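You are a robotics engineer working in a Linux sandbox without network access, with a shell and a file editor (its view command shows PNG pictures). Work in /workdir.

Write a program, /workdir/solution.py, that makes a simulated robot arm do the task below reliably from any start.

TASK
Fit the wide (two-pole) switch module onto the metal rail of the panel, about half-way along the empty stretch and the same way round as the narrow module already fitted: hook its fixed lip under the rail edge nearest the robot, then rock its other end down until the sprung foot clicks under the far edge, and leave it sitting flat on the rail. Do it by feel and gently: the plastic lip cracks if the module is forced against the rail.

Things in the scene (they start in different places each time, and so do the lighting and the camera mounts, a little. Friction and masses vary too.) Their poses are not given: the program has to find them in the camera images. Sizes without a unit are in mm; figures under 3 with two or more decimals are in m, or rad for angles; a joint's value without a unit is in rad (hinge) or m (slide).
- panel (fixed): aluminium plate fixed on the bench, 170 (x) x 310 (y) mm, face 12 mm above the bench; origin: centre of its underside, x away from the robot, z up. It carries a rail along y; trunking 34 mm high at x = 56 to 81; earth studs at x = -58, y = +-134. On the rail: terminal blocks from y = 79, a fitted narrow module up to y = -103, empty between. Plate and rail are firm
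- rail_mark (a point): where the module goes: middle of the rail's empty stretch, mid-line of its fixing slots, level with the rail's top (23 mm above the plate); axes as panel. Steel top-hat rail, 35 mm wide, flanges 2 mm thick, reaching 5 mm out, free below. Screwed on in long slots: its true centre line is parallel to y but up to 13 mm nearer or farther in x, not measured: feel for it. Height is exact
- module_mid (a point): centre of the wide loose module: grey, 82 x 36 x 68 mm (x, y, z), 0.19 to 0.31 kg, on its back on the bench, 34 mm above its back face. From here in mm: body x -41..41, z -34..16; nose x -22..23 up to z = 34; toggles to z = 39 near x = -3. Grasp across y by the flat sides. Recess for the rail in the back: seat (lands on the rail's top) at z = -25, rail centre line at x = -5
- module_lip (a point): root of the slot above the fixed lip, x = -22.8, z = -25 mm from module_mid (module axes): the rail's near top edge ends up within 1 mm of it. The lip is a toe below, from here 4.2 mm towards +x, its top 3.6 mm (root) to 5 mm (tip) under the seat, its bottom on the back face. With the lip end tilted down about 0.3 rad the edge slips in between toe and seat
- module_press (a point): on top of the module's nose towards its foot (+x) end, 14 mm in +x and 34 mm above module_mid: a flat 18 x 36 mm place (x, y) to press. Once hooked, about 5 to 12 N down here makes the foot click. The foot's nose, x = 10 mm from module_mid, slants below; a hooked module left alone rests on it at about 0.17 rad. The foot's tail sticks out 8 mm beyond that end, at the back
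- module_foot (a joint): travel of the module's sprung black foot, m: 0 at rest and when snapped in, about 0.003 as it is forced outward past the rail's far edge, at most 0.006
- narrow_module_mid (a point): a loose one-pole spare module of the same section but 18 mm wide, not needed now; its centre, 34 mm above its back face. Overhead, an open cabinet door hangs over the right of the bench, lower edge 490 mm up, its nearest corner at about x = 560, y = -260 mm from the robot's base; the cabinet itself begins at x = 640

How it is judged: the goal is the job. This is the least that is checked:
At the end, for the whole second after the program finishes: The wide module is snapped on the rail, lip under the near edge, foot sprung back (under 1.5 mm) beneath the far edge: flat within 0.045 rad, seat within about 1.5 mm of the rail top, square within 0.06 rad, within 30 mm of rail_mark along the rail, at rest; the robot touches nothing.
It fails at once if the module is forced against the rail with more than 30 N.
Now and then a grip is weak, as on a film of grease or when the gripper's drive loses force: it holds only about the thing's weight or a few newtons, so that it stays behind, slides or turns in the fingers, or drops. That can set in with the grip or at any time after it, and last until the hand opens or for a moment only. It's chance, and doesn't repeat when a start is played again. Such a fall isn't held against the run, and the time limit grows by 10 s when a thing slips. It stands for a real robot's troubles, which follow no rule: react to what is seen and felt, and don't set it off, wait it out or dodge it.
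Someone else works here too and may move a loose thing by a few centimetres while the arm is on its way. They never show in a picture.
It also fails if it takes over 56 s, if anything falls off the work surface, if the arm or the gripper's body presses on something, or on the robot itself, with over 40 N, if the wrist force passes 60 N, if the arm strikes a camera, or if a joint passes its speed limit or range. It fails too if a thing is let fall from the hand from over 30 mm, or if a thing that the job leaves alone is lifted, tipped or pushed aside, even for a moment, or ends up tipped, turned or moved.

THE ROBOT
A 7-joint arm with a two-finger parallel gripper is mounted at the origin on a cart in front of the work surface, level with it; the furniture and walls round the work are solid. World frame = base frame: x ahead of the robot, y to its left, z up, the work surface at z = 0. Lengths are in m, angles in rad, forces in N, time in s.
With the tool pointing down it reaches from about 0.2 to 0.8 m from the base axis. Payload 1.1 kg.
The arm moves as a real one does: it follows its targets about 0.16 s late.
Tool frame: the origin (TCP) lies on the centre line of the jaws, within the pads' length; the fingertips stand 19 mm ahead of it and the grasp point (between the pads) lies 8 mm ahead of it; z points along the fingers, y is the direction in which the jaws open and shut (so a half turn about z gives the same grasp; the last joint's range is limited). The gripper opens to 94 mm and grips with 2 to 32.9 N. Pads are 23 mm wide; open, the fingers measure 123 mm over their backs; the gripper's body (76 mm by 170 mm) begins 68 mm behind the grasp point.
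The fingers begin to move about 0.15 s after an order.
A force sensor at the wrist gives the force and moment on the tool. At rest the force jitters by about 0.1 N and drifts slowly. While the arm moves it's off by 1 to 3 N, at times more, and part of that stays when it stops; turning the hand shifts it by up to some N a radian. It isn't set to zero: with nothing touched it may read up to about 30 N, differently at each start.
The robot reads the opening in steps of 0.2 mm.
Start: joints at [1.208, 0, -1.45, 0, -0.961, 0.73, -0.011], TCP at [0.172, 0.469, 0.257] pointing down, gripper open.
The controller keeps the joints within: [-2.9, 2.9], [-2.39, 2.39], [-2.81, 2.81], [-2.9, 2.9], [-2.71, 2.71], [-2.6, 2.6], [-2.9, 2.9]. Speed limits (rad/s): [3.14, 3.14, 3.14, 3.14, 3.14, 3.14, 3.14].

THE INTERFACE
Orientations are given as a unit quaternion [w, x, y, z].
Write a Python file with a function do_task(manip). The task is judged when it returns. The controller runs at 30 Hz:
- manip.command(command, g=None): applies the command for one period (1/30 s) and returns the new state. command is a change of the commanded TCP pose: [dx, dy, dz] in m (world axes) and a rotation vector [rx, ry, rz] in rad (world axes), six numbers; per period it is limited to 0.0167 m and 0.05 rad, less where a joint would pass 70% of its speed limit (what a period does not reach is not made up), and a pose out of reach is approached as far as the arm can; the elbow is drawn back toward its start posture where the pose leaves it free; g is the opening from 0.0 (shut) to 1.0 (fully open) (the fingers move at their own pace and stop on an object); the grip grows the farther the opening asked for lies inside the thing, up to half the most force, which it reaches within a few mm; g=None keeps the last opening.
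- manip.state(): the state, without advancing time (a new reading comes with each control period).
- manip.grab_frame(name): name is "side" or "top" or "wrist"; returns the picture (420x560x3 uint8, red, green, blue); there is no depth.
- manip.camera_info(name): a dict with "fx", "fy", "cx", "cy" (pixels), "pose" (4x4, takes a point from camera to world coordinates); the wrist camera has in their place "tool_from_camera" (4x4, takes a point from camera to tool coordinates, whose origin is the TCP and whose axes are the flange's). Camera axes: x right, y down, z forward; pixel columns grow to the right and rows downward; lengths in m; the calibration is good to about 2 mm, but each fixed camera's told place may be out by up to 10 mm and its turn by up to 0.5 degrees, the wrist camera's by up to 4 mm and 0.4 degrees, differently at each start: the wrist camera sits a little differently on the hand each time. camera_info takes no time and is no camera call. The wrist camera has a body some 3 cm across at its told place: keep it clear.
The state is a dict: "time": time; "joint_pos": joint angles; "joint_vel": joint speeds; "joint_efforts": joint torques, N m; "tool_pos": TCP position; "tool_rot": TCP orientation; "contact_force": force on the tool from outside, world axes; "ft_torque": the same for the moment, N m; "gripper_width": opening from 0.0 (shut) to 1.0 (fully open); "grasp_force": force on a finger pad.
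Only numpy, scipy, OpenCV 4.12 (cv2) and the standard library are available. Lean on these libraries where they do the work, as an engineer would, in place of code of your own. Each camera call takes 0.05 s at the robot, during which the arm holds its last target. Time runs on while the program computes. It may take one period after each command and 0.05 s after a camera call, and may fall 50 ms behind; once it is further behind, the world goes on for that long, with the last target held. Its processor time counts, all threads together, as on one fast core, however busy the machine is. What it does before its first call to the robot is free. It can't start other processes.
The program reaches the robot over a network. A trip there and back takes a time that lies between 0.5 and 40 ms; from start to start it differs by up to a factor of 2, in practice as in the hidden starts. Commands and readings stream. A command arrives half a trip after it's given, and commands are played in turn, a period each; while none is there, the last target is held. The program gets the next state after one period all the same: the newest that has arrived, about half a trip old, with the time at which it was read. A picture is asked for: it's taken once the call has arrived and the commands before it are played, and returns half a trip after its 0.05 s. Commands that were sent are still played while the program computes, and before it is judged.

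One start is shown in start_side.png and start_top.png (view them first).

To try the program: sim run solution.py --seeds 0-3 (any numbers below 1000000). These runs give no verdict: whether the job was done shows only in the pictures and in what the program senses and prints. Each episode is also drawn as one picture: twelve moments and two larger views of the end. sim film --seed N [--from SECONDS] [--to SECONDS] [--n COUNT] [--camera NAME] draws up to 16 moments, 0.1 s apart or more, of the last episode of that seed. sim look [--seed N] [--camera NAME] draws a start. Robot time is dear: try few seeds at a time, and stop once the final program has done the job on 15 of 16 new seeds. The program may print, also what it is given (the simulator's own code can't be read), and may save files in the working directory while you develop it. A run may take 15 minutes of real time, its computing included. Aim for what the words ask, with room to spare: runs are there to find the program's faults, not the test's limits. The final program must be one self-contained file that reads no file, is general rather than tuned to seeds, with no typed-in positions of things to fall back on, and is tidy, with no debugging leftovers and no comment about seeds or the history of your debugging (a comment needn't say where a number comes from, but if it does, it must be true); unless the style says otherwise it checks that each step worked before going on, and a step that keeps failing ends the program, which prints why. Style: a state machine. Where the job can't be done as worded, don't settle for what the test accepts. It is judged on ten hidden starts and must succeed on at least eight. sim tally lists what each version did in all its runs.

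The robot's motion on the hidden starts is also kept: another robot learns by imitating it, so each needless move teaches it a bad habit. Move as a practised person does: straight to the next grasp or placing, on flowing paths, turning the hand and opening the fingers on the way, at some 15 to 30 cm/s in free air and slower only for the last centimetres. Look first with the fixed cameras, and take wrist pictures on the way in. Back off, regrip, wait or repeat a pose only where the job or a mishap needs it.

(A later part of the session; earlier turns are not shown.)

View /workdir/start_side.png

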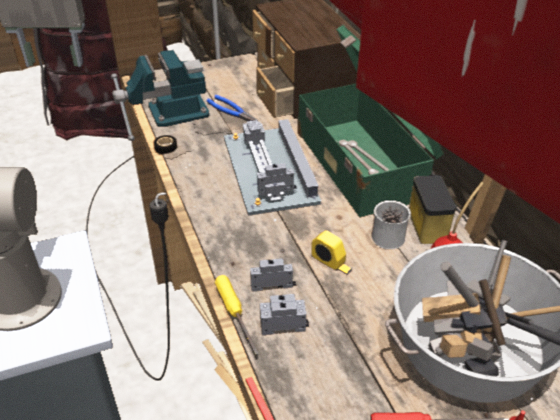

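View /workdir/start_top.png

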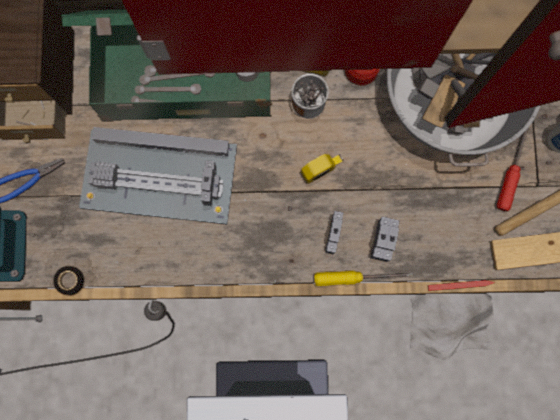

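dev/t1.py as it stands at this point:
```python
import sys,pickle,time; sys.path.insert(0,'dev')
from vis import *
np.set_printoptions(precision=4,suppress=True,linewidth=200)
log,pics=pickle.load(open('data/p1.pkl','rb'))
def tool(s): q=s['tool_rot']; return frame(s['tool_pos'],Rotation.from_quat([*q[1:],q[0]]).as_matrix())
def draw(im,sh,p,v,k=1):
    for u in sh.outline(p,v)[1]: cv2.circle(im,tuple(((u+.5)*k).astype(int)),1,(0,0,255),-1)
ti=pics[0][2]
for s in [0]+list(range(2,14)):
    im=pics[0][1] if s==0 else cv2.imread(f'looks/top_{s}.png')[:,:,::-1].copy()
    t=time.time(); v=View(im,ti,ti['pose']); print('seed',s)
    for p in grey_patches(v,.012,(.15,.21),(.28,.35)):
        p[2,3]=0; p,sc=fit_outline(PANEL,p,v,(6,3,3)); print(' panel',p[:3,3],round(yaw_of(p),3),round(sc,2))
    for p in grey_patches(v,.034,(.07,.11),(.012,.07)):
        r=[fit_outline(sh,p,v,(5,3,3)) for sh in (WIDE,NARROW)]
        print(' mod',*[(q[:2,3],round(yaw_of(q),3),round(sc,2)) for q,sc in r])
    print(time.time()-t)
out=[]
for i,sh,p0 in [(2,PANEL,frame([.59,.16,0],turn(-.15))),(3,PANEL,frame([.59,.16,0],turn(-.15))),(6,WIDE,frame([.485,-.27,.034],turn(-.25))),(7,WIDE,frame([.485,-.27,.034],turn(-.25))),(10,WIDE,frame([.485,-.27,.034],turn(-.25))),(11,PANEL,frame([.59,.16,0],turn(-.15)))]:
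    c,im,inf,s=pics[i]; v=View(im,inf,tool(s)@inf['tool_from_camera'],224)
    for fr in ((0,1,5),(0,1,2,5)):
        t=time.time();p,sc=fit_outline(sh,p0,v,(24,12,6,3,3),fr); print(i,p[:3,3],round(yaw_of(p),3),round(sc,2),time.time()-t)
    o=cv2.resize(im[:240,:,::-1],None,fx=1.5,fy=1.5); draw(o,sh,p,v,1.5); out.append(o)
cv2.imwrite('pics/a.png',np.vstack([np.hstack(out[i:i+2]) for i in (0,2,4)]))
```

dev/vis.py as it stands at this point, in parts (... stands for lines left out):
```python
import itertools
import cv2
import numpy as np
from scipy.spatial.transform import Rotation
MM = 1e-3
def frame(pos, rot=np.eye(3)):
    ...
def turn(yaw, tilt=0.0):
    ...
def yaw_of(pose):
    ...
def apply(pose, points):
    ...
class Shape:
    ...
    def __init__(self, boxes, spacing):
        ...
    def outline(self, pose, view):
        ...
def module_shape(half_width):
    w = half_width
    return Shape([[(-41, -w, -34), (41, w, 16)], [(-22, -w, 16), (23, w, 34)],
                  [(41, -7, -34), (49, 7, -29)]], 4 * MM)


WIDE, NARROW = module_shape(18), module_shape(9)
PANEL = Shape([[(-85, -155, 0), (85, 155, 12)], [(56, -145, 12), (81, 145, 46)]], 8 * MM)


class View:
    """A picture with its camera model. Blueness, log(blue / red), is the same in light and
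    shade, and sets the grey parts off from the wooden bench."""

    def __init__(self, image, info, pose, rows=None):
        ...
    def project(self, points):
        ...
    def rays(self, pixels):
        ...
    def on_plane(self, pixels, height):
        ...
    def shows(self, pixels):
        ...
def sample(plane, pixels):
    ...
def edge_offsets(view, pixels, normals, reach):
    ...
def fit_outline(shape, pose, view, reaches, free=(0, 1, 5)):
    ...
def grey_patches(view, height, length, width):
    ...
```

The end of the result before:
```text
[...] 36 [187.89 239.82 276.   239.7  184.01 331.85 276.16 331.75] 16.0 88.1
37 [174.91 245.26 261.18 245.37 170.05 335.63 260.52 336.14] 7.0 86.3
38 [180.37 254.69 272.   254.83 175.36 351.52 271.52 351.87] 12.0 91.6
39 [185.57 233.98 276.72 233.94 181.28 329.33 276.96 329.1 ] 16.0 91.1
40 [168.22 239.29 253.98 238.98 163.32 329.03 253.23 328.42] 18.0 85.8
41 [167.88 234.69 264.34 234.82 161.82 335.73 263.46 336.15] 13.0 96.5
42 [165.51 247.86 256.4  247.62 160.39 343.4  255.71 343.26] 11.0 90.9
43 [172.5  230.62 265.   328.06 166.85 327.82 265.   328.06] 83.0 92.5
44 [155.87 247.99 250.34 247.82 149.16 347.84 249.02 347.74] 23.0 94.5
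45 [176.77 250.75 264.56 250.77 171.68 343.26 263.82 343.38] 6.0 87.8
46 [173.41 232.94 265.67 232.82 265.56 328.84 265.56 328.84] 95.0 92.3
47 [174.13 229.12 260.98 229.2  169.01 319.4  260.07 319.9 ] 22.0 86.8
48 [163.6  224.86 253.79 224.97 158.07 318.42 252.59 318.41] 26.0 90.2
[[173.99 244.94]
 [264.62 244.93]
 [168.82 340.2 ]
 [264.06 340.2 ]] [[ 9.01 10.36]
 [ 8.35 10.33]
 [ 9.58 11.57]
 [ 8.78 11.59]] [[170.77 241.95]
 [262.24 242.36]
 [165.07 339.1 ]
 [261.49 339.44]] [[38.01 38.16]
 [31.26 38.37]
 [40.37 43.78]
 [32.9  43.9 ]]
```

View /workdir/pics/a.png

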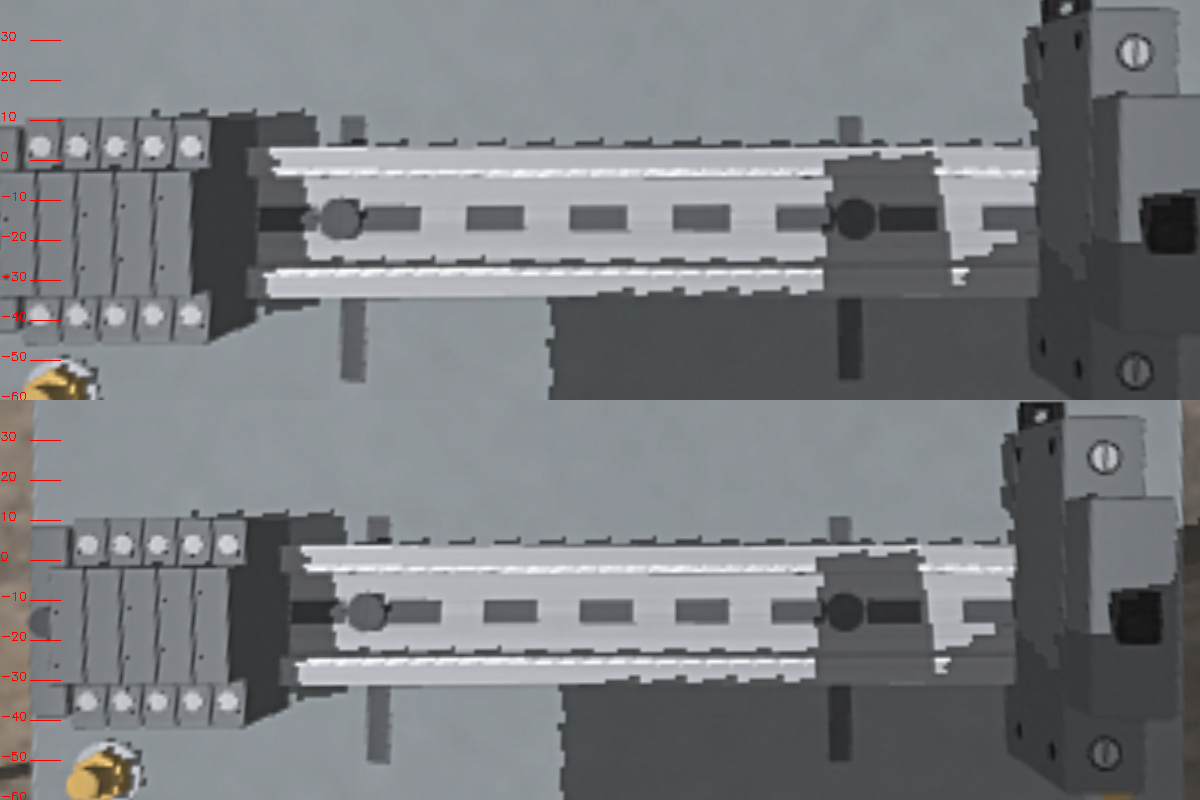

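```bash
cd /workdir; python3 - <<'E'
import numpy as np,pickle
log,pics=pickle.load(open('data/p1.pkl','rb')); i=pics[2][2]; print(i)
T=i['tool_from_camera']; px=np.array([[174,244.9],[264.6,244.9],[168.8,340.2],[264.1,340.2]]); Z=np.array([68,68,64.65,64.65])
P=np.c_[(px-[279.5,209.5])/307.7,np.ones(4)]*Z[:,None]
print((P@T[:3,:3].T+[-70,-10,-133]).round(1))
E
sed -i 's/(56, -145, 12), (81, 145, 46)/(56, -142, 12), (81, 142, 46)/' dev/vis.py
cat > dev/ctl.py <<'E'

# ---------------------------------------------------------------- hand camera, rail

PLATE_HOLES = np.array([(-44.9, 13.3, -69.3), (-44.9, -6.7, -69.3), (-26.8, 13.3, -77.6), (-26.8, -6.7, -77.6)]) * MM
PLATE_MARGIN = 36
RAIL_TOP = 35 * MM
RAIL_HALF_WIDTH = 17.5 * MM
RAIL_MARK = np.array([-22, -12, 35]) * MM


def wrist_mount(image, info):
    told = View(image, info, np.array(info["tool_from_camera"]))
    expected = told.project(PLATE_HOLES)
    level = np.log(image.mean(2, dtype=np.float32) + 5)
    dark = cv2.morphologyEx(level, cv2.MORPH_BLACKHAT, np.ones((17, 17))) > 0.35
    _, _, stats, centres = cv2.connectedComponentsWithStats(dark.astype(np.uint8))
    centres = centres[(stats[:, 4] > 70) & (np.abs(stats[:, 2:4] - 13) <= 3).all(1)]
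    if len(centres):
        seen = centres[np.linalg.norm(centres - expected[:, None], axis=2).argmin(1)]
        rays = told.rays(seen)
        across = np.eye(3) - rays[:, :, None] * rays[:, None] / (rays ** 2).sum(1)[:, None, None]
        for use in map(list, [range(4), *itertools.combinations(range(4), 3)]):
            eye = np.linalg.lstsq(np.vstack(across[use]), np.einsum("nij,nj->ni", across, PLATE_HOLES)[use].ravel(), rcond=None)[0]
            miss = np.einsum("nij,nj->ni", across, PLATE_HOLES - eye)[use]
            if np.abs(miss).max() < 0.3 * MM and np.abs(eye - told.pose[:3, 3]).max() < 7 * MM:
                told.pose[:3, 3] = eye
                return told.pose, int(told.project(PLATE_HOLES)[0, 1]) - PLATE_MARGIN
    return told.pose, int(expected[0, 1]) - PLATE_MARGIN - 20


def rail_centre(view, panel):
    step = 0.25 * MM
    xs = RAIL_MARK[0] + np.arange(-140, 141) * step
    ys = np.arange(-80, 56, 2) * MM
    grid = np.stack(np.broadcast_arrays(xs[:, None], ys, RAIL_TOP), -1)
    level = sample(np.log(view.image.mean(2, dtype=np.float32) + 5), view.project(apply(panel, grid)))
    rise = np.clip(level[6:] - level[:-6], -0.25, 0.25).mean(1)
    width = round(2 * RAIL_HALF_WIDTH / step)
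    score = np.sqrt(np.maximum(rise[:-width], 0) * np.maximum(-rise[width:], 0))
    best = score.argmax()
    return xs[3 + best] + RAIL_HALF_WIDTH, score[best]


# ---------------------------------------------------------------- motion

PERIOD = 1 / 30
OPENING = 94 * MM
HAND_DOWN = np.diag([-1.0, 1.0, -1.0])


class Arm:
    def __init__(self, manip):
        self.manip = manip
        self.states = [manip.state()]
        self.target = self.pose()
        self.velocity = np.zeros(3)
        self.opening = None

    @property
    def state(self):
        return self.states[-1]

    def pose(self, state=None):
        state = state or self.state
        return frame(state["tool_pos"], Rotation.from_quat(state["tool_rot"], scalar_first=True).as_matrix())

    def force(self, count):
        return np.mean([s["contact_force"] for s in self.states[-count:]], axis=0)

    def step(self, target):
        shift = target[:3, 3] - self.target[:3, 3]
        spin = Rotation.from_matrix(target[:3, :3] @ self.target[:3, :3].T).as_rotvec()
        self.states.append(self.manip.command(np.r_[shift, spin], None if self.opening is None else self.opening / OPENING))
        self.target, self.velocity = target, shift / PERIOD

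    def hold(self, seconds):
        for _ in range(round(seconds / PERIOD)):
            self.step(self.target)

    def route(self, poses, speed=0.28, end_speed=0.0, rounding=0.06, accel=0.7):
        """Targets, one per period, along a path through the poses with its corners rounded."""
        here = self.target[:3, 3]
        lead = [frame(here + self.velocity * 0.12, self.target[:3, :3])] if np.linalg.norm(self.velocity) > 0.03 else []
        poses = [self.target, *lead, *poses]
        corners = np.array([p[:3, 3] for p in poses])
        legs = np.linalg.norm(np.diff(corners, axis=0), axis=1) + 1e-6
        marks = np.r_[0, np.cumsum(legs)]
        spins = Rotation.from_matrix([p[:3, :3] @ poses[0][:3, :3].T for p in poses]).as_rotvec()
        nodes = np.c_[corners, spins]
        path = [nodes[:1]]
        u = np.linspace(0, 1, 25)[1:, None]
        for i in range(1, len(nodes) - 1):
            before = min(rounding / legs[i - 1], 0.98 if i == 1 else 0.49)
            after = min(rounding / legs[i], 0.98 if i == len(nodes) - 2 else 0.49)
            a, b = nodes[i] + before * (nodes[i - 1] - nodes[i]), nodes[i] + after * (nodes[i + 1] - nodes[i])
            path.append(path[-1][-1] + u * (a - path[-1][-1]))
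            path.append((1 - u) ** 2 * a + 2 * u * (1 - u) * nodes[i] + u ** 2 * b)
        path.append(path[-1][-1] + u * (nodes[-1] - path[-1][-1]))
        path = np.vstack(path)
        moves = np.diff(path, axis=0) * [1, 1, 1, 0.15, 0.15, 0.15]
        lengths = np.linalg.norm(moves, axis=1) + 1e-9
        bend = np.linalg.norm(np.diff(moves / lengths[:, None], axis=0), axis=1) / (lengths[1:] + lengths[:-1]) * 2
        speeds = np.r_[np.linalg.norm(self.velocity), np.minimum(speed, np.sqrt(2 * accel / (bend + 1e-9))), end_speed]
        for i in range(len(lengths)):
            speeds[i + 1] = min(speeds[i + 1], np.sqrt(speeds[i] ** 2 + 2 * accel * lengths[i]))
        for i in reversed(range(len(lengths))):
            speeds[i] = min(speeds[i], np.sqrt(speeds[i + 1] ** 2 + 2 * accel * lengths[i]))
        times = np.r_[0, np.cumsum(2 * lengths / (speeds[1:] + speeds[:-1] + 1e-9))]
        ticks = np.linspace(0, times[-1], int(np.ceil(times[-1] / PERIOD)) + 1)[1:]
        samples = np.stack([np.interp(ticks, times, column) for column in path.T], 1)
        return [frame(s[:3], r @ poses[0][:3, :3]) for s, r in zip(samples, Rotation.from_rotvec(samples[:, 3:]).as_matrix())]

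    def follow(self, targets, until=lambda: False):
        for target in targets:
            self.step(target)
            if until():
                return True
        return False
E
cat > dev/first.py <<'E'
LIP=np.array([-22.8,0,-25])*MM
GRIP=frame(np.array([4,0,3])*MM,HAND_DOWN)
TILT=.34
def do_task(m):
    np.set_printoptions(precision=4,suppress=True,linewidth=200)
    arm=Arm(m)
    ti=m.camera_info('top'); v=View(m.grab_frame('top'),ti,ti['pose'])
    panel,sc=max((fit_outline(PANEL,frame([*p[:2,3],0],p[:3,:3]),v,(6,3,3)) for p in grey_patches(v,.012,(.15,.21),(.28,.35))),key=lambda r:r[1])
    mod,sc2=max((fit_outline(WIDE,p,v,(5,3,3)) for p in grey_patches(v,.034,(.07,.11),(.012,.07))),key=lambda r:r[1])
    print('top',panel[:3,3],yaw_of(panel),sc,mod[:3,3],yaw_of(mod),sc2)
    wi=m.camera_info('wrist'); mount=None
    def look():
        nonlocal mount
        im=m.grab_frame('wrist'); s=m.state()
        if mount is None: mount=wrist_mount(im,wi); print('mount',(mount[0]-wi['tool_from_camera'])[:3,3]*1000,mount[1])
        return View(im,wi,arm.pose(s)@mount[0],mount[1])
    pv=panel@frame([-.115,0,.19],HAND_DOWN)
    mv=mod@frame([-.055,.02,.125],HAND_DOWN)
    r=arm.route([pv,mv,mod@frame([0,0,.07])@GRIP],rounding=.12)
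    i1=np.argmin([np.linalg.norm(t[:3,3]-pv[:3,3]) for t in r])+4
    i2=np.argmin([np.linalg.norm(t[:3,3]-mv[:3,3]) for t in r])
    arm.follow(r[:i1]); v=look()
    panel,sc=fit_outline(PANEL,panel,v,(28,14,6,3,3)); rx,rs=rail_centre(v,panel); print('panel',panel[:3,3],yaw_of(panel),sc,rx,rs)
    arm.opening=.066
    arm.follow(r[i1:i2]); v=look()
    mod,sc=fit_outline(WIDE,mod,v,(24,12,6,3,3)); print('mod',mod[:3,3],yaw_of(mod),sc)
    r=arm.route([mod@frame([0,0,.075])@GRIP,mod@GRIP],speed=.2,rounding=.03)
    i3=np.argmin([abs(t[2,3]-.09) for t in r])
    arm.follow(r[:i3]); v=look()
    mod2,sc=fit_outline(WIDE,mod,v,(12,6,3,3),(0,1)); print('mod',mod2[:3,3],yaw_of(mod2),sc)
    mod=mod2
    arm.follow(arm.route([mod@GRIP],speed=.15)); arm.hold(.3); v=look()
    mod2,sc=fit_outline(WIDE,mod,v,(12,6,3,3),(0,1)); print('mod static',mod2[:3,3],yaw_of(mod2),sc)
    arm.opening=.02; arm.hold(.7); v=look()
    mod2,sc=fit_outline(WIDE,mod,v,(12,6,3,3),(0,1)); print('mod held',(np.linalg.inv(arm.pose())@mod2)[:3,3],sc)
    held=np.linalg.inv(mod)@arm.pose(); held[1,3]=0; held[:3,:3]=HAND_DOWN
    edge=panel@frame([rx-RAIL_HALF_WIDTH,RAIL_MARK[1],RAIL_TOP])
    def at(x,z,t): return edge@frame([x,0,z],turn(0,t))@frame(-LIP)@held
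    up=arm.target.copy(); up[2,3]+=.125
    D=.012
    r=arm.route([up,at(-D,.105,TILT),at(-D,.006,TILT)],end_speed=.008)
    k=len(r)//3
    arm.follow(r[:12]); look(); arm.follow(r[12:k]); look(); arm.follow(r[k:2*k]); look(); arm.follow(r[2*k:-5]); look(); arm.follow(r[-5:])
    x,z,t=-D,.006,TILT
    def lip(): return (np.linalg.inv(edge)@arm.pose()@np.linalg.inv(held)@frame(LIP))
    def go(tag):
        arm.step(at(x,z,t)); L=lip()
        s=arm.state
        if len(arm.states)%2==0: print(tag,'%.2f cmd %.2f %.2f %.3f | %.2f %.2f %.2f %.3f | F %.1f %.1f %.1f | %.2f %.1f'%(s['time'],x*1e3,z*1e3,t,*(L[:3,3]*1e3),np.arcsin(L[2,0]),*F(),s['ft_torque'][1],s['grasp_force']))
    f0=arm.force(1)
    def F(n=2): return edge[:3,:3].T@(arm.force(n)-f0)
    for i in range(16): z-=.008*PERIOD; go('pre')
    f0=arm.force(6)
    while F()[2]<2.5 and z>-.012: z-=.006*PERIOD; go('land')
    z+=.0007
    for i in range(8): go('rest')
    for i in range(120):
        a=np.array([np.cos(t),np.sin(t)]); n=np.array([-a[1],a[0]]); f=F()[[0,2]]
        if f@a<-4.5: break
        vv=a*.007+n*np.clip((f@n-2)*.0004,-.002,.004)
        x+=vv[0]*PERIOD; z+=vv[1]*PERIOD; go('slide')
    x-=.0007*a[0]; z-=.0007*a[1]
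    for i in range(90):
        f=F()
        if f[2]>22 or abs(f[0])>18: break
        t=max(0,t-.16*PERIOD)
        x+=np.clip((f[0]+2.5)*.0005,-.005,.003)*PERIOD
        z+=np.clip((f[2]-np.interp(t,[.15,.25],[9,3]))*.0004,-.003,.005)*PERIOD
        go('rock')
    look()
    arm.opening=.06; arm.hold(.5); look()
    arm.follow(arm.route([frame([0,0,.07])@arm.target,edge@frame([-.05,0,.13],HAND_DOWN)])); arm.hold(.3); look(); m.grab_frame('side')
E
cat > dev/wrap.py <<'E'

_inner = do_task
def do_task(manip):
    import pickle, os
    rec = []
    class P:
        def command(s, c, g=None):
            r = manip.command(c, g); rec.append(('cmd', np.array(c), g, r)); return r
        def state(s):
            r = manip.state(); rec.append(('state', r)); return r
        def grab_frame(s, n):
            r = manip.grab_frame(n); rec.append(('pic', n, r, manip.camera_info(n), manip.state())); return r
        def camera_info(s, n): return manip.camera_info(n)
    try: _inner(P())
    finally:
        key = '%.3f' % manip.camera_info('top')['cx']
        print('rec', key)
        pickle.dump(rec, open(f'/workdir/data/rec_{key}.pkl', 'wb'))
E
cat dev/vis.py dev/ctl.py dev/first.py dev/wrap.py > dev/run1.py; sim run dev/run1.py --seeds 0
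```

```text
{'fx': 307.7328467181497, 'fy': 307.7328467181497, 'cx': 279.39242855225297, 'cy': 209.43575574453286, 'tool_from_camera': array([[-6.36337286e-04,  9.66199455e-01,  2.57794895e-01,
        -7.01326978e-02],
       [-9.99999714e-01, -7.19892400e-04,  2.29727357e-04,
        -9.85744450e-03],
       [ 4.07547033e-04, -2.57794675e-01,  9.66199637e-01,
        -1.33181718e-01],
       [ 0.00000000e+00,  0.00000000e+00,  0.00000000e+00,
         1.00000000e+00]])}
[[-44.9  13.3 -69.3]
 [-44.9  -6.7 -69.3]
 [-26.8  13.3 -77.6]
 [-26.8  -6.8 -77.6]]
seed 0: ran (18.56 s, 0.05 s of it while the program computed)
  peaks (forces smoothed over 0.04 s; joint_speed as a share of its limit): {'wrist_N': 11.55, 'joint_speed': 0.2}
  printed:
    top [0.6026 0.1665 0.    ] -0.17098382253058106 0.9846153846153847 [ 0.4824 -0.2776  0.034 ] -0.3276686503984984 0.9607843137254902
    mount [-2.0711  2.4734  1.4584] 220
    panel [0.6004 0.1553 0.    ] -0.1837118644279052 0.7536231884057971 -0.014499999999999999 0.2325154
    mod [ 0.4791 -0.2842  0.034 ] -0.2862545855523136 0.43333333333333335
    mod [ 0.48   -0.2767  0.034 ] -0.2862545855523136 0.71875
    mod static [ 0.4782 -0.2727  0.034 ] -0.2862545855523136 0.9705882352941176
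    mod held [0.0073 0.0018 0.0043] 0.9411764705882353
    pre 8.68 cmd -12.00 5.73 0.340 | -11.88 0.28 16.04 0.341 | F 0.0 0.5 0.1 | 0.26 16.4
    pre 8.75 cmd -12.00 5.20 0.340 | -11.57 0.38 11.96 0.342 | F 0.3 1.5 1.1 | 0.25 16.4
    pre 8.82 cmd -12.00 4.67 0.340 | -11.72 0.29 9.18 0.342 | F 0.1 1.6 0.3 | 0.28 16.4
    pre 8.88 cmd -12.00 4.13 0.340 | -11.70 0.33 7.62 0.342 | F -0.5 1.4 0.5 | 0.27 16.4
    pre 8.95 cmd -12.00 3.60 0.340 | -11.53 0.46 6.79 0.342 | F -0.6 1.2 1.0 | 0.26 16.4
    pre 9.02 cmd -12.00 3.07 0.340 | -11.48 0.54 6.10 0.343 | F -0.4 1.1 1.3 | 0.26 16.4
    pre 9.08 cmd -12.00 2.53 0.340 | -11.51 0.54 5.41 0.343 | F -0.6 0.9 1.1 | 0.26 16.4
    pre 9.15 cmd -12.00 2.00 0.340 | -11.59 0.51 4.69 0.342 | F -0.3 1.1 1.0 | 0.24 16.4
    land 9.22 cmd -12.00 1.53 0.340 | -11.67 0.48 3.99 0.342 | F 0.1 -0.0 -0.0 | 0.25 16.4
    land 9.28 cmd -12.00 1.13 0.340 | -11.72 0.45 3.35 0.342 | F 0.2 0.2 0.1 | 0.27 16.4
    land 9.35 cmd -12.00 0.73 0.340 | -11.78 0.42 2.74 0.342 | F 0.3 0.3 -0.1 | 0.26 16.4
    land 9.42 cmd -12.00 0.33 0.340 | -11.81 0.39 2.24 0.342 | F 0.3 0.4 -0.1 | 0.26 16.4
    land 9.48 cmd -12.00 -0.07 0.340 | -11.80 0.40 1.82 0.342 | F 0.2 0.3 -0.1 | 0.27 16.4
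    land 9.55 cmd -12.00 -0.47 0.340 | -11.81 0.39 1.39 0.342 | F 0.2 0.2 -0.3 | 0.26 16.4
    land 9.62 cmd -12.00 -0.87 0.340 | -11.82 0.39 0.97 0.342 | F 0.4 0.2 -0.1 | 0.28 16.4
    land 9.68 cmd -12.00 -1.27 0.340 | -11.82 0.41 0.58 0.342 | F 0.4 -0.0 -0.0 | 0.26 16.4
    land 9.75 cmd -12.00 -1.67 0.340 | -11.83 0.38 0.15 0.342 | F 0.1 -0.1 -0.2 | 0.26 16.4
    land 9.82 cmd -12.00 -2.07 0.340 | -11.85 0.39 -0.27 0.342 | F 0.3 0.1 -0.2 | 0.26 16.4
    land 9.88 cmd -12.00 -2.47 0.340 | -11.84 0.37 -0.66 0.342 | F 0.3 0.1 0.0 | 0.25 16.4
    land 9.95 cmd -12.00 -2.87 0.340 | -11.84 0.38 -1.07 0.342 | F 0.2 0.2 0.1 | 0.23 16.4
    land 10.02 cmd -12.00 -3.27 0.340 | -11.83 0.36 -1.47 0.342 | F -0.1 0.1 -0.1 | 0.26 16.4
    land 10.08 cmd -12.00 -3.67 0.340 | -11.83 0.38 -1.87 0.342 | F 0.1 0.3 -0.1 | 0.25 16.4
    land 10.15 cmd -12.00 -4.07 0.340 | -11.81 0.39 -2.23 0.342 | F 0.2 0.2 0.7 | 0.26 16.4
    land 10.22 cmd -12.00 -4.47 0.340 | -11.75 0.39 -2.29 0.342 | F -1.1 -0.1 3.1 | 0.40 16.4
    rest 10.28 cmd -12.00 -3.77 0.340 | -11.68 0.40 -2.33 0.342 | F -1.9 -0.4 4.9 | 0.50 16.4
    rest 10.35 cmd -12.00 -3.77 0.340 | -11.67 0.42 -2.35 0.342 | F -2.3 -0.8 5.6 | 0.54 16.4
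    rest 10.42 cmd -12.00 -3.77 0.340 | -11.67 0.40 -2.36 0.342 | F -2.6 -0.8 5.8 | 0.56 16.4
    rest 10.48 cmd -12.00 -3.77 0.340 | -11.68 0.42 -2.35 0.342 | F -2.5 -0.8 5.6 | 0.58 16.4
    slide 10.55 cmd -11.60 -3.51 0.340 | -11.67 0.41 -2.37 0.342 | F -2.6 -0.8 5.7 | 0.59 16.4
    slide 10.62 cmd -11.19 -3.25 0.340 | -11.67 0.41 -2.36 0.342 | F -2.7 -0.9 5.7 | 0.59 16.4
    slide 10.68 cmd -10.79 -2.98 0.340 | -11.61 0.42 -2.39 0.342 | F -2.8 -0.9 7.3 | 0.57 16.4
    slide 10.75 cmd -10.41 -2.65 0.340 | -11.49 0.52 -2.53 0.342 | F -3.5 -1.6 10.7 | 0.55 16.4
    slide 10.82 cmd -10.06 -2.25 0.340 | -11.40 0.58 -2.61 0.342 | F -3.4 -2.2 11.8 | 0.44 16.4
    slide 10.88 cmd -9.71 -1.85 0.340 | -11.27 0.65 -2.65 0.343 | F -3.0 -2.2 12.4 | 0.37 16.4
    slide 10.95 cmd -9.36 -1.44 0.340 | -11.24 0.67 -2.74 0.343 | F -2.7 -2.4 13.1 | 0.27 16.4
    slide 11.02 cmd -9.01 -1.03 0.340 | -11.19 0.69 -2.79 0.343 | F -2.6 -2.0 13.3 | 0.21 16.4
    slide 11.08 cmd -8.66 -0.62 0.340 | -11.12 0.74 -2.85 0.343 | F -2.3 -2.2 13.0 | 0.26 16.4
    slide 11.15 cmd -8.31 -0.22 0.340 | -11.03 0.78 -2.88 0.343 | F -3.6 -2.3 11.5 | 0.49 16.4
    slide 11.22 cmd -7.95 0.18 0.340 | -10.98 0.79 -2.87 0.342 | F -3.5 -1.7 10.5 | 0.55 16.4
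    slide 11.28 cmd -7.59 0.56 0.340 | -10.98 0.76 -2.86 0.342 | F -3.8 -1.4 9.7 | 0.64 16.4
    slide 11.35 cmd -7.23 0.93 0.340 | -10.93 0.79 -2.81 0.341 | F -4.5 -0.8 8.9 | 0.73 16.5
    slide 11.42 cmd -6.85 1.28 0.340 | -10.86 0.79 -2.79 0.341 | F -4.6 -0.6 8.1 | 0.74 16.5
    slide 11.48 cmd -6.48 1.60 0.340 | -10.63 0.88 -2.67 0.341 | F -4.0 -0.2 6.8 | 0.69 16.4
    slide 11.55 cmd -6.08 1.89 0.340 | -10.36 0.98 -2.48 0.340 | F -2.5 0.1 4.4 | 0.49 16.4
    slide 11.62 cmd -5.66 2.09 0.340 | -9.70 1.27 -2.02 0.341 | F -0.4 0.2 0.3 | 0.27 16.4
    slide 11.68 cmd -5.20 2.20 0.340 | -8.90 1.69 -1.18 0.341 | F 0.2 0.2 0.2 | 0.25 16.4
    slide 11.75 cmd -4.74 2.31 0.340 | -7.67 1.95 0.06 0.342 | F 0.3 -0.0 -0.1 | 0.26 16.4
    slide 11.82 cmd -4.28 2.41 0.340 | -6.43 1.95 1.19 0.343 | F 0.5 -0.0 -0.1 | 0.24 16.4
    slide 11.88 cmd -3.83 2.51 0.340 | -5.80 1.71 1.66 0.342 | F -0.0 0.2 -1.6 | 0.44 16.4
    slide 11.95 cmd -3.35 2.57 0.340 | -5.40 1.24 1.64 0.341 | F 0.5 0.6 -2.6 | 0.43 16.4
    slide 12.02 cmd -2.87 2.60 0.340 | -4.94 0.79 1.67 0.341 | F -0.1 0.7 -3.7 | 0.52 16.4
    slide 12.08 cmd -2.38 2.63 0.340 | -4.57 0.46 1.64 0.340 | F -0.5 0.9 -4.6 | 0.55 16.4
    slide 12.15 cmd -1.90 2.66 0.340 | -4.36 0.17 1.65 0.339 | F -0.7 1.2 -5.0 | 0.70 16.4
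    slide 12.22 cmd -1.41 2.69 0.340 | -4.25 0.04 1.64 0.338 | F -2.0 1.5 -5.1 | 0.90 16.4
    slide 12.28 cmd -0.93 2.72 0.340 | -4.16 -0.05 1.64 0.337 | F -3.2 1.8 -5.1 | 1.18 16.4
    rock 12.35 cmd -1.62 2.29 0.329 | -4.08 -0.12 1.62 0.336 | F -4.6 2.0 -5.0 | 1.45 16.5
    rock 12.42 cmd -1.70 2.09 0.319 | -4.04 -0.14 1.64 0.333 | F -5.4 2.1 -4.9 | 1.40 16.5
    rock 12.48 cmd -1.80 1.89 0.308 | -4.02 -0.13 1.62 0.328 | F -5.0 1.7 -4.5 | 1.33 16.5
    rock 12.55 cmd -1.88 1.69 0.297 | -3.99 -0.13 1.59 0.320 | F -4.8 1.7 -4.1 | 1.35 16.5
    rock 12.62 cmd -1.96 1.50 0.287 | -3.96 -0.11 1.56 0.310 | F -5.0 1.4 -3.3 | 1.37 16.4
    rock 12.68 cmd -2.04 1.34 0.276 | -3.90 -0.10 1.53 0.300 | F -5.2 1.1 -2.8 | 1.38 16.5
    rock 12.75 cmd -2.14 1.19 0.265 | -3.86 -0.09 1.50 0.290 | F -5.7 0.9 -2.4 | 1.36 16.5
    rock 12.82 cmd -2.24 1.05 0.255 | -3.81 -0.07 1.48 0.280 | F -5.5 1.0 -2.1 | 1.32 16.5
    rock 12.88 cmd -2.34 0.91 0.244 | -3.78 -0.04 1.46 0.269 | F -5.5 0.9 -1.7 | 1.32 16.5
    rock 12.95 cmd -2.44 0.76 0.233 | -3.76 -0.04 1.41 0.259 | F -5.3 0.4 -1.7 | 1.27 16.5
    rock 13.02 cmd -2.53 0.60 0.223 | -3.72 -0.03 1.39 0.249 | F -4.8 0.4 -1.4 | 1.23 16.5
    rock 13.08 cmd -2.61 0.42 0.212 | -3.67 -0.01 1.39 0.238 | F -4.7 0.6 -1.1 | 1.20 16.5
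    rock 13.15 cmd -2.68 0.24 0.201 | -3.64 0.00 1.36 0.228 | F -4.9 0.6 -1.0 | 1.18 16.5
    rock 13.22 cmd -2.76 0.04 0.191 | -3.62 0.02 1.31 0.218 | F -5.1 0.5 -0.6 | 1.15 16.5
    rock 13.28 cmd -2.85 -0.16 0.180 | -3.58 0.03 1.28 0.207 | F -5.1 0.2 -0.7 | 1.15 16.5
    rock 13.35 cmd -2.93 -0.36 0.169 | -3.54 0.05 1.23 0.197 | F -4.8 0.1 -0.2 | 1.14 16.5
    rock 13.42 cmd -3.01 -0.56 0.159 | -3.49 0.03 1.14 0.186 | F -4.9 0.5 -0.3 | 1.12 16.5
    rock 13.48 cmd -3.10 -0.76 0.148 | -3.46 0.01 1.01 0.176 | F -5.4 0.6 0.1 | 1.09 16.5
    rock 13.55 cmd -3.19 -0.96 0.137 | -3.39 0.04 0.99 0.166 | F -5.5 0.5 1.1 | 1.09 16.5
    rock 13.62 cmd -3.29 -1.16 0.127 | -3.35 0.06 0.99 0.155 | F -5.3 0.1 1.1 | 1.07 16.5
    rock 13.68 cmd -3.39 -1.36 0.116 | -3.33 0.05 0.95 0.145 | F -5.2 -0.0 1.6 | 1.05 16.5
    rock 13.75 cmd -3.48 -1.55 0.105 | -3.29 0.07 0.90 0.135 | F -5.5 -0.0 2.1 | 1.06 16.5
    rock 13.82 cmd -3.58 -1.73 0.095 | -3.25 0.09 0.88 0.124 | F -5.3 -0.4 2.6 | 1.05 16.5
    rock 13.88 cmd -3.67 -1.90 0.084 | -3.21 0.10 0.85 0.114 | F -5.5 -0.4 2.9 | 1.04 16.5
    rock 13.95 cmd -3.77 -2.06 0.073 | -3.19 0.09 0.80 0.103 | F -5.9 -0.6 3.3 | 1.04 16.5
    rock 14.02 cmd -3.89 -2.21 0.063 | -3.15 0.11 0.77 0.093 | F -5.6 -0.4 4.1 | 1.02 16.5
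    rock 14.08 cmd -3.99 -2.34 0.052 | -3.14 0.12 0.74 0.083 | F -5.5 -0.2 4.1 | 0.99 16.5
    rock 14.15 cmd -4.09 -2.47 0.041 | -3.11 0.15 0.55 0.072 | F -4.8 -0.1 2.7 | 0.86 16.5
    rock 14.22 cmd -4.15 -2.65 0.031 | -3.08 0.25 -0.01 0.062 | F -3.9 -0.1 1.2 | 0.75 16.5
    rock 14.28 cmd -4.20 -2.85 0.020 | -3.07 0.32 -0.55 0.052 | F -3.5 -0.1 1.0 | 0.64 16.5
    rock 14.35 cmd -4.23 -3.05 0.009 | -3.11 0.38 -0.89 0.041 | F -3.2 -0.1 2.5 | 0.71 16.5
    rock 14.42 cmd -4.25 -3.22 0.000 | -3.12 0.37 -0.91 0.030 | F -3.3 -0.6 3.3 | 0.74 16.5
    rock 14.48 cmd -4.29 -3.34 0.000 | -3.14 0.41 -0.69 0.019 | F -4.9 -0.9 7.1 | 0.88 16.5
    rock 14.55 cmd -4.38 -3.37 0.000 | -3.12 0.43 -0.47 0.011 | F -5.9 -1.1 9.7 | 1.09 16.5
    rock 14.62 cmd -4.50 -3.35 0.000 | -3.11 0.46 -0.32 0.007 | F -6.1 -1.2 10.0 | 1.10 16.5
    rock 14.68 cmd -4.62 -3.32 0.000 | -3.10 0.44 -0.27 0.005 | F -6.1 -1.3 9.8 | 1.05 16.5
    rock 14.75 cmd -4.73 -3.31 0.000 | -3.11 0.45 -0.24 0.004 | F -5.7 -1.4 9.4 | 0.98 16.5
    rock 14.82 cmd -4.84 -3.30 0.000 | -3.11 0.45 -0.25 0.004 | F -5.5 -1.2 8.9 | 0.94 16.4
    rock 14.88 cmd -4.94 -3.30 0.000 | -3.12 0.44 -0.27 0.004 | F -5.3 -1.3 8.9 | 0.91 16.4
    rock 14.95 cmd -5.03 -3.31 0.000 | -3.11 0.44 -0.25 0.004 | F -5.0 -1.2 8.7 | 0.89 16.4
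    rock 15.02 cmd -5.11 -3.32 0.000 | -3.11 0.45 -0.25 0.004 | F -5.1 -1.2 8.8 | 0.84 16.4
    rock 15.08 cmd -5.20 -3.32 0.000 | -3.12 0.45 -0.25 0.004 | F -4.8 -1.0 8.8 | 0.81 16.4
    rock 15.15 cmd -5.27 -3.33 0.000 | -3.12 0.45 -0.25 0.004 | F -4.8 -1.1 8.6 | 0.82 16.4
    rock 15.22 cmd -5.35 -3.34 0.000 | -3.11 0.45 -0.24 0.004 | F -4.6 -0.9 8.6 | 0.78 16.4
    rock 15.28 cmd -5.42 -3.35 0.000 | -3.13 0.45 -0.25 0.004 | F -4.4 -0.9 8.7 | 0.75 16.4
    rec 264.206
seed 0 drawn, picture: /workdir/pics/film_3_0.png
1 run
```

View /workdir/pics/film_3_0.png

```bash
cd /workdir; cat > dev/show.py <<'E'
import sys,pickle,cv2,numpy as np
rec=pickle.load(open(f'data/rec_{sys.argv[1]}.pkl','rb'))
ims=[]
for r in rec:
    if r[0]=='pic' and (r[1]=='wrist' or len(sys.argv)>2):
        im=np.clip(r[2][:270,:,::-1]*1.3,0,255).astype(np.uint8); cv2.putText(im,'%.2f'%r[4]['time'],(5,20),0,.6,(0,255,255),2); ims.append(im)
ims=ims[:24]
while len(ims)%3: ims.append(ims[0]*0)
cv2.imwrite('pics/a.png',np.vstack([np.hstack(ims[i:i+3]) for i in range(0,len(ims),3)]))
E
python3 dev/show.py 264.206
```

View /workdir/pics/a.png

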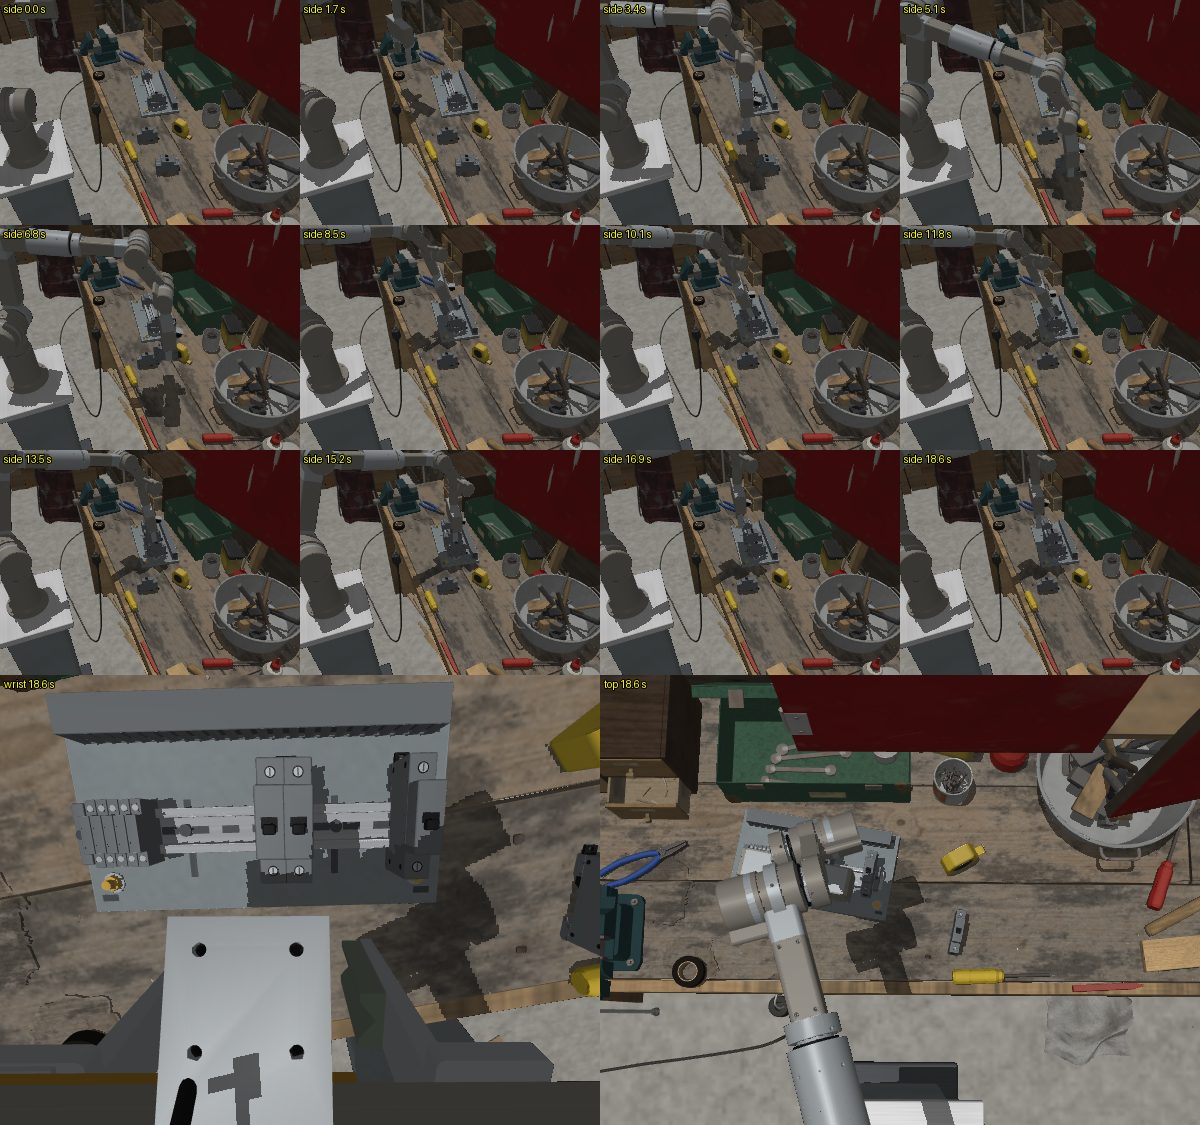

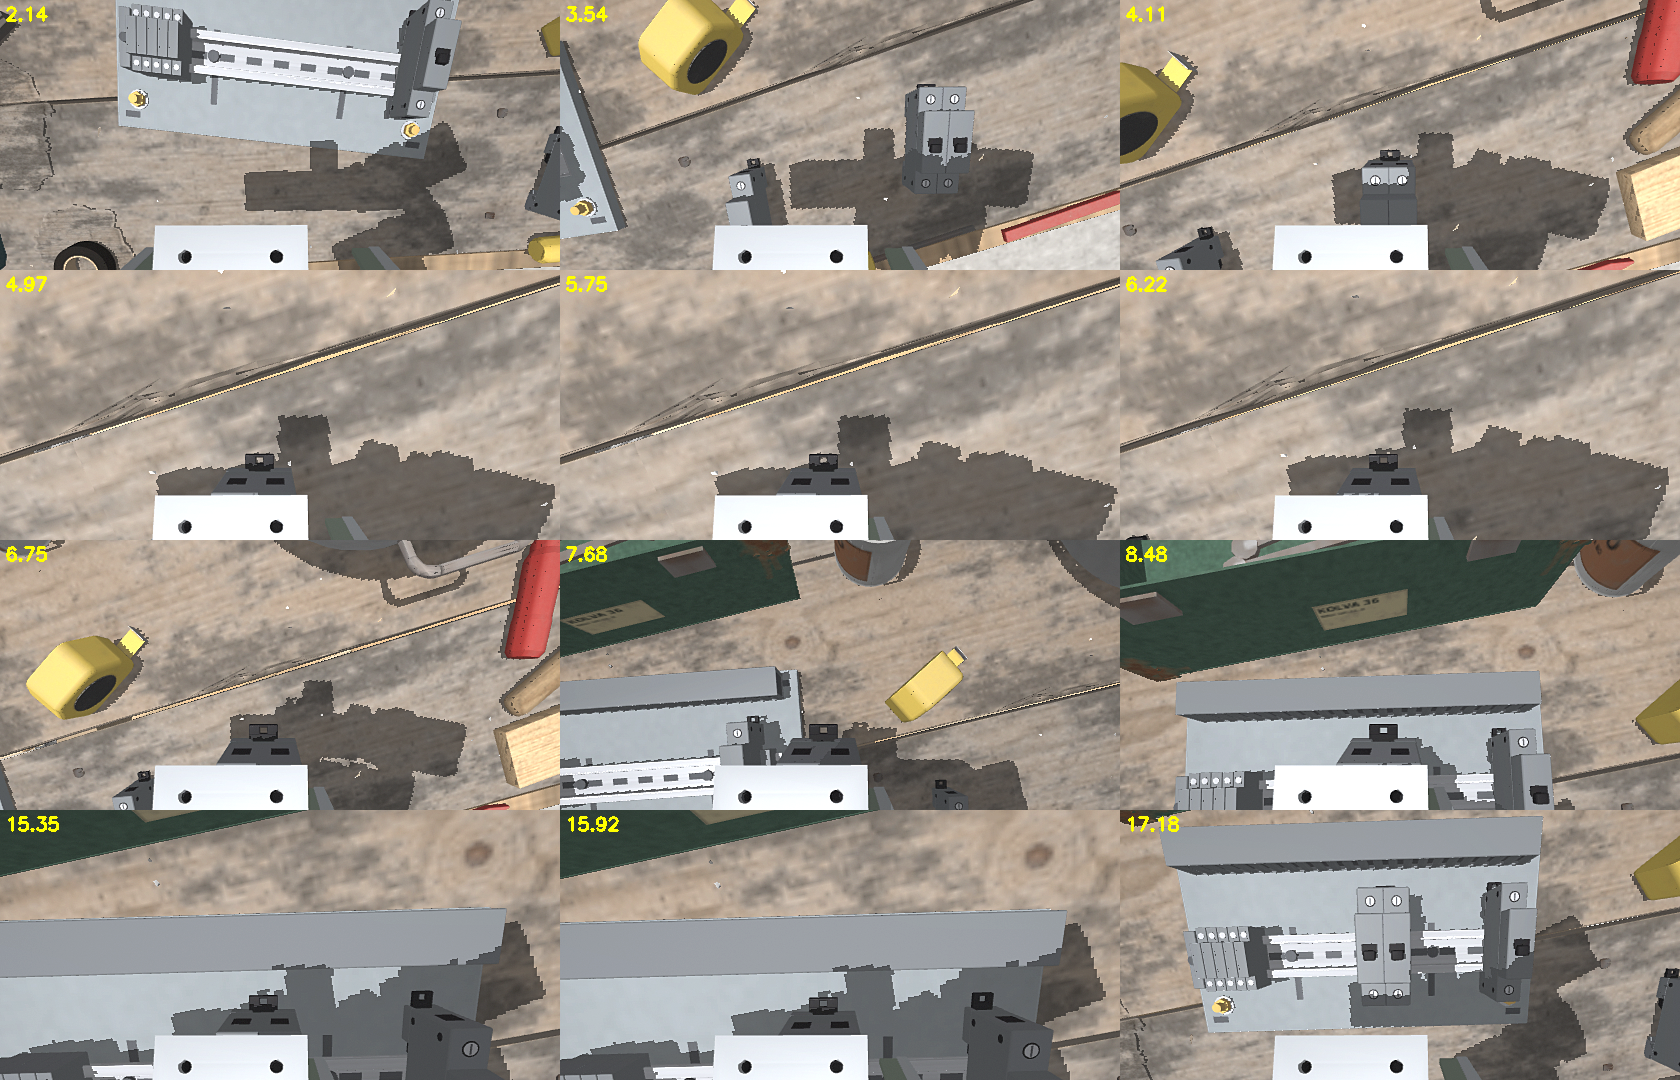

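```bash
cd /workdir; cat dev/vis.py dev/ctl.py > dev/lib.py; cat > dev/t3.py <<'E'
import sys,pickle,time; sys.path.insert(0,'dev')
from lib import *
from scipy.spatial.transform import Slerp
np.set_printoptions(precision=4,suppress=True,linewidth=200)
def tool(s): return frame(s['tool_pos'],Rotation.from_quat(s['tool_rot'],scalar_first=True).as_matrix())
log,pics=pickle.load(open('data/p1.pkl','rb'))
M,rows=wrist_mount(pics[2][1],pics[2][2])
P0=frame([.594,.17,0],turn(-.156)); M0=frame([.477,-.272,.034],turn(-.28))
for i,sh,p0 in [(2,PANEL,P0),(3,PANEL,P0),(11,PANEL,P0),(6,WIDE,M0),(7,WIDE,M0),(10,WIDE,M0)]:
    c,im,inf,s=pics[i]; v=View(im,inf,tool(s)@M,rows)
    for fr in ((0,1,5),(0,1,2,5)):
        p,sc=fit_outline(sh,p0,v,(12,6,3,3),fr); print(i,p[:3,3],round(yaw_of(p),3),round(sc,2),rail_centre(v,p) if i==2 else '')
rec=pickle.load(open('data/rec_264.206.pkl','rb'))
S={r[-1]['time']:r[-1] for r in rec}; ts=np.array(sorted(S)); S=[S[t] for t in ts]
sl=Slerp(ts,Rotation.from_quat([s['tool_rot'] for s in S],scalar_first=True)); ps=np.array([s['tool_pos'] for s in S])
def at(t): return frame([np.interp(t,ts,c) for c in ps.T],sl(t).as_matrix())
k=0
for j,r in enumerate(rec):
    if r[0]=='pic' and r[1]=='wrist':
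        if k<4:
            print('pic',k,rec[j-1][-1]['time'],r[4]['time'],[x[-1]['time'] for x in rec[j+1:j+5]])
            for dt in (0,.02,.04,.05,.06,.08):
                v=View(r[2],r[3],at(r[4]['time']-dt)@M,rows)
                p,sc=fit_outline(PANEL if k==0 else WIDE,P0 if k==0 else M0,v,(24,12,6,3,3)); print('  ',dt,p[:3,3],round(yaw_of(p),3),round(sc,2),rail_centre(v,p) if k==0 else '')
        k+=1; last=r
cv2.imwrite('pics/a.png',cv2.resize(last[2][60:210,190:420,::-1],None,fx=6,fy=6,interpolation=cv2.INTER_NEAREST))
E
python3 dev/t3.py
```

View /workdir/pics/a.png

```text
2 [0.5949 0.1716 0.    ] -0.157 0.9 (np.float64(-0.013749999999999998), np.float32(0.20253478))
2 [ 0.5953  0.1715 -0.0014] -0.157 0.95 (np.float64(-0.014249999999999999), np.float32(0.20787135))
3 [0.5945 0.1687 0.    ] -0.156 0.76 
3 [ 0.5957  0.17   -0.0024] -0.156 0.84 
11 [0.5934 0.1712 0.    ] -0.156 1.0 
11 [0.5935 0.1711 0.0006] -0.156 1.0 
6 [ 0.4792 -0.2704  0.034 ] -0.279 0.83 
6 [ 0.4785 -0.2721  0.029 ] -0.287 0.88 
7 [ 0.4774 -0.2723  0.034 ] -0.274 0.95 
7 [ 0.4773 -0.2723  0.0307] -0.274 0.96 
10 [ 0.4775 -0.2725  0.034 ] -0.28 1.0 
10 [ 0.4773 -0.2724  0.0297] -0.282 0.98 
pic 0 2.075 2.1417 [2.1417, 2.175, 2.2083, 2.2417]
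   0 [0.6004 0.1553 0.    ] -0.184 0.75 (np.float64(-0.014499999999999999), np.float32(0.23275697))
   0.02 [0.5981 0.1616 0.    ] -0.172 0.75 (np.float64(-0.014499999999999999), np.float32(0.23588097))
   0.04 [0.5958 0.1678 0.    ] -0.161 0.75 (np.float64(-0.014499999999999999), np.float32(0.23823296))
   0.05 [0.5947 0.171  0.    ] -0.156 0.75 (np.float64(-0.014499999999999999), np.float32(0.23821345))
   0.06 [0.5935 0.1741 0.    ] -0.15 0.75 (np.float64(-0.014499999999999999), np.float32(0.23747727))
   0.08 [0.5912 0.1806 0.    ] -0.138 0.77 (np.float64(-0.014249999999999999), np.float32(0.23787086))
pic 1 3.475 3.5417 [3.5417, 3.575, 3.6083, 3.6417]
   0 [ 0.4791 -0.2842  0.034 ] -0.286 0.43 
   0.02 [ 0.4791 -0.2789  0.034 ] -0.285 0.52 
   0.04 [ 0.4791 -0.2736  0.034 ] -0.285 0.68 
   0.05 [ 0.479  -0.2709  0.034 ] -0.284 0.72 
   0.06 [ 0.479  -0.2683  0.034 ] -0.284 0.83 
   0.08 [ 0.479 -0.263  0.034] -0.283 0.87 
pic 2 4.0417 4.1083 [4.1083, 4.1417, 4.175, 4.2083]
   0 [ 0.4799 -0.2778  0.034 ] -0.249 0.75 
   0.02 [ 0.4789 -0.2759  0.034 ] -0.249 0.82 
   0.04 [ 0.4778 -0.2739  0.034 ] -0.252 0.94 
   0.05 [ 0.4773 -0.2727  0.034 ] -0.257 0.95 
   0.06 [ 0.4767 -0.2717  0.034 ] -0.26 0.94 
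   0.08 [ 0.4753 -0.2692  0.034 ] -0.262 0.92 
pic 3 4.9083 4.975 [4.975, 5.0083, 5.0417, 5.075]
   0 [ 0.4779 -0.2738  0.034 ] -0.253 0.89 
   0.02 [ 0.4778 -0.2739  0.034 ] -0.254 0.89 
   0.04 [ 0.4777 -0.274   0.034 ] -0.255 0.89 
   0.05 [ 0.4777 -0.2741  0.034 ] -0.255 0.89 
   0.06 [ 0.4776 -0.2741  0.034 ] -0.255 0.89 
   0.08 [ 0.4775 -0.2743  0.034 ] -0.255 0.89
```

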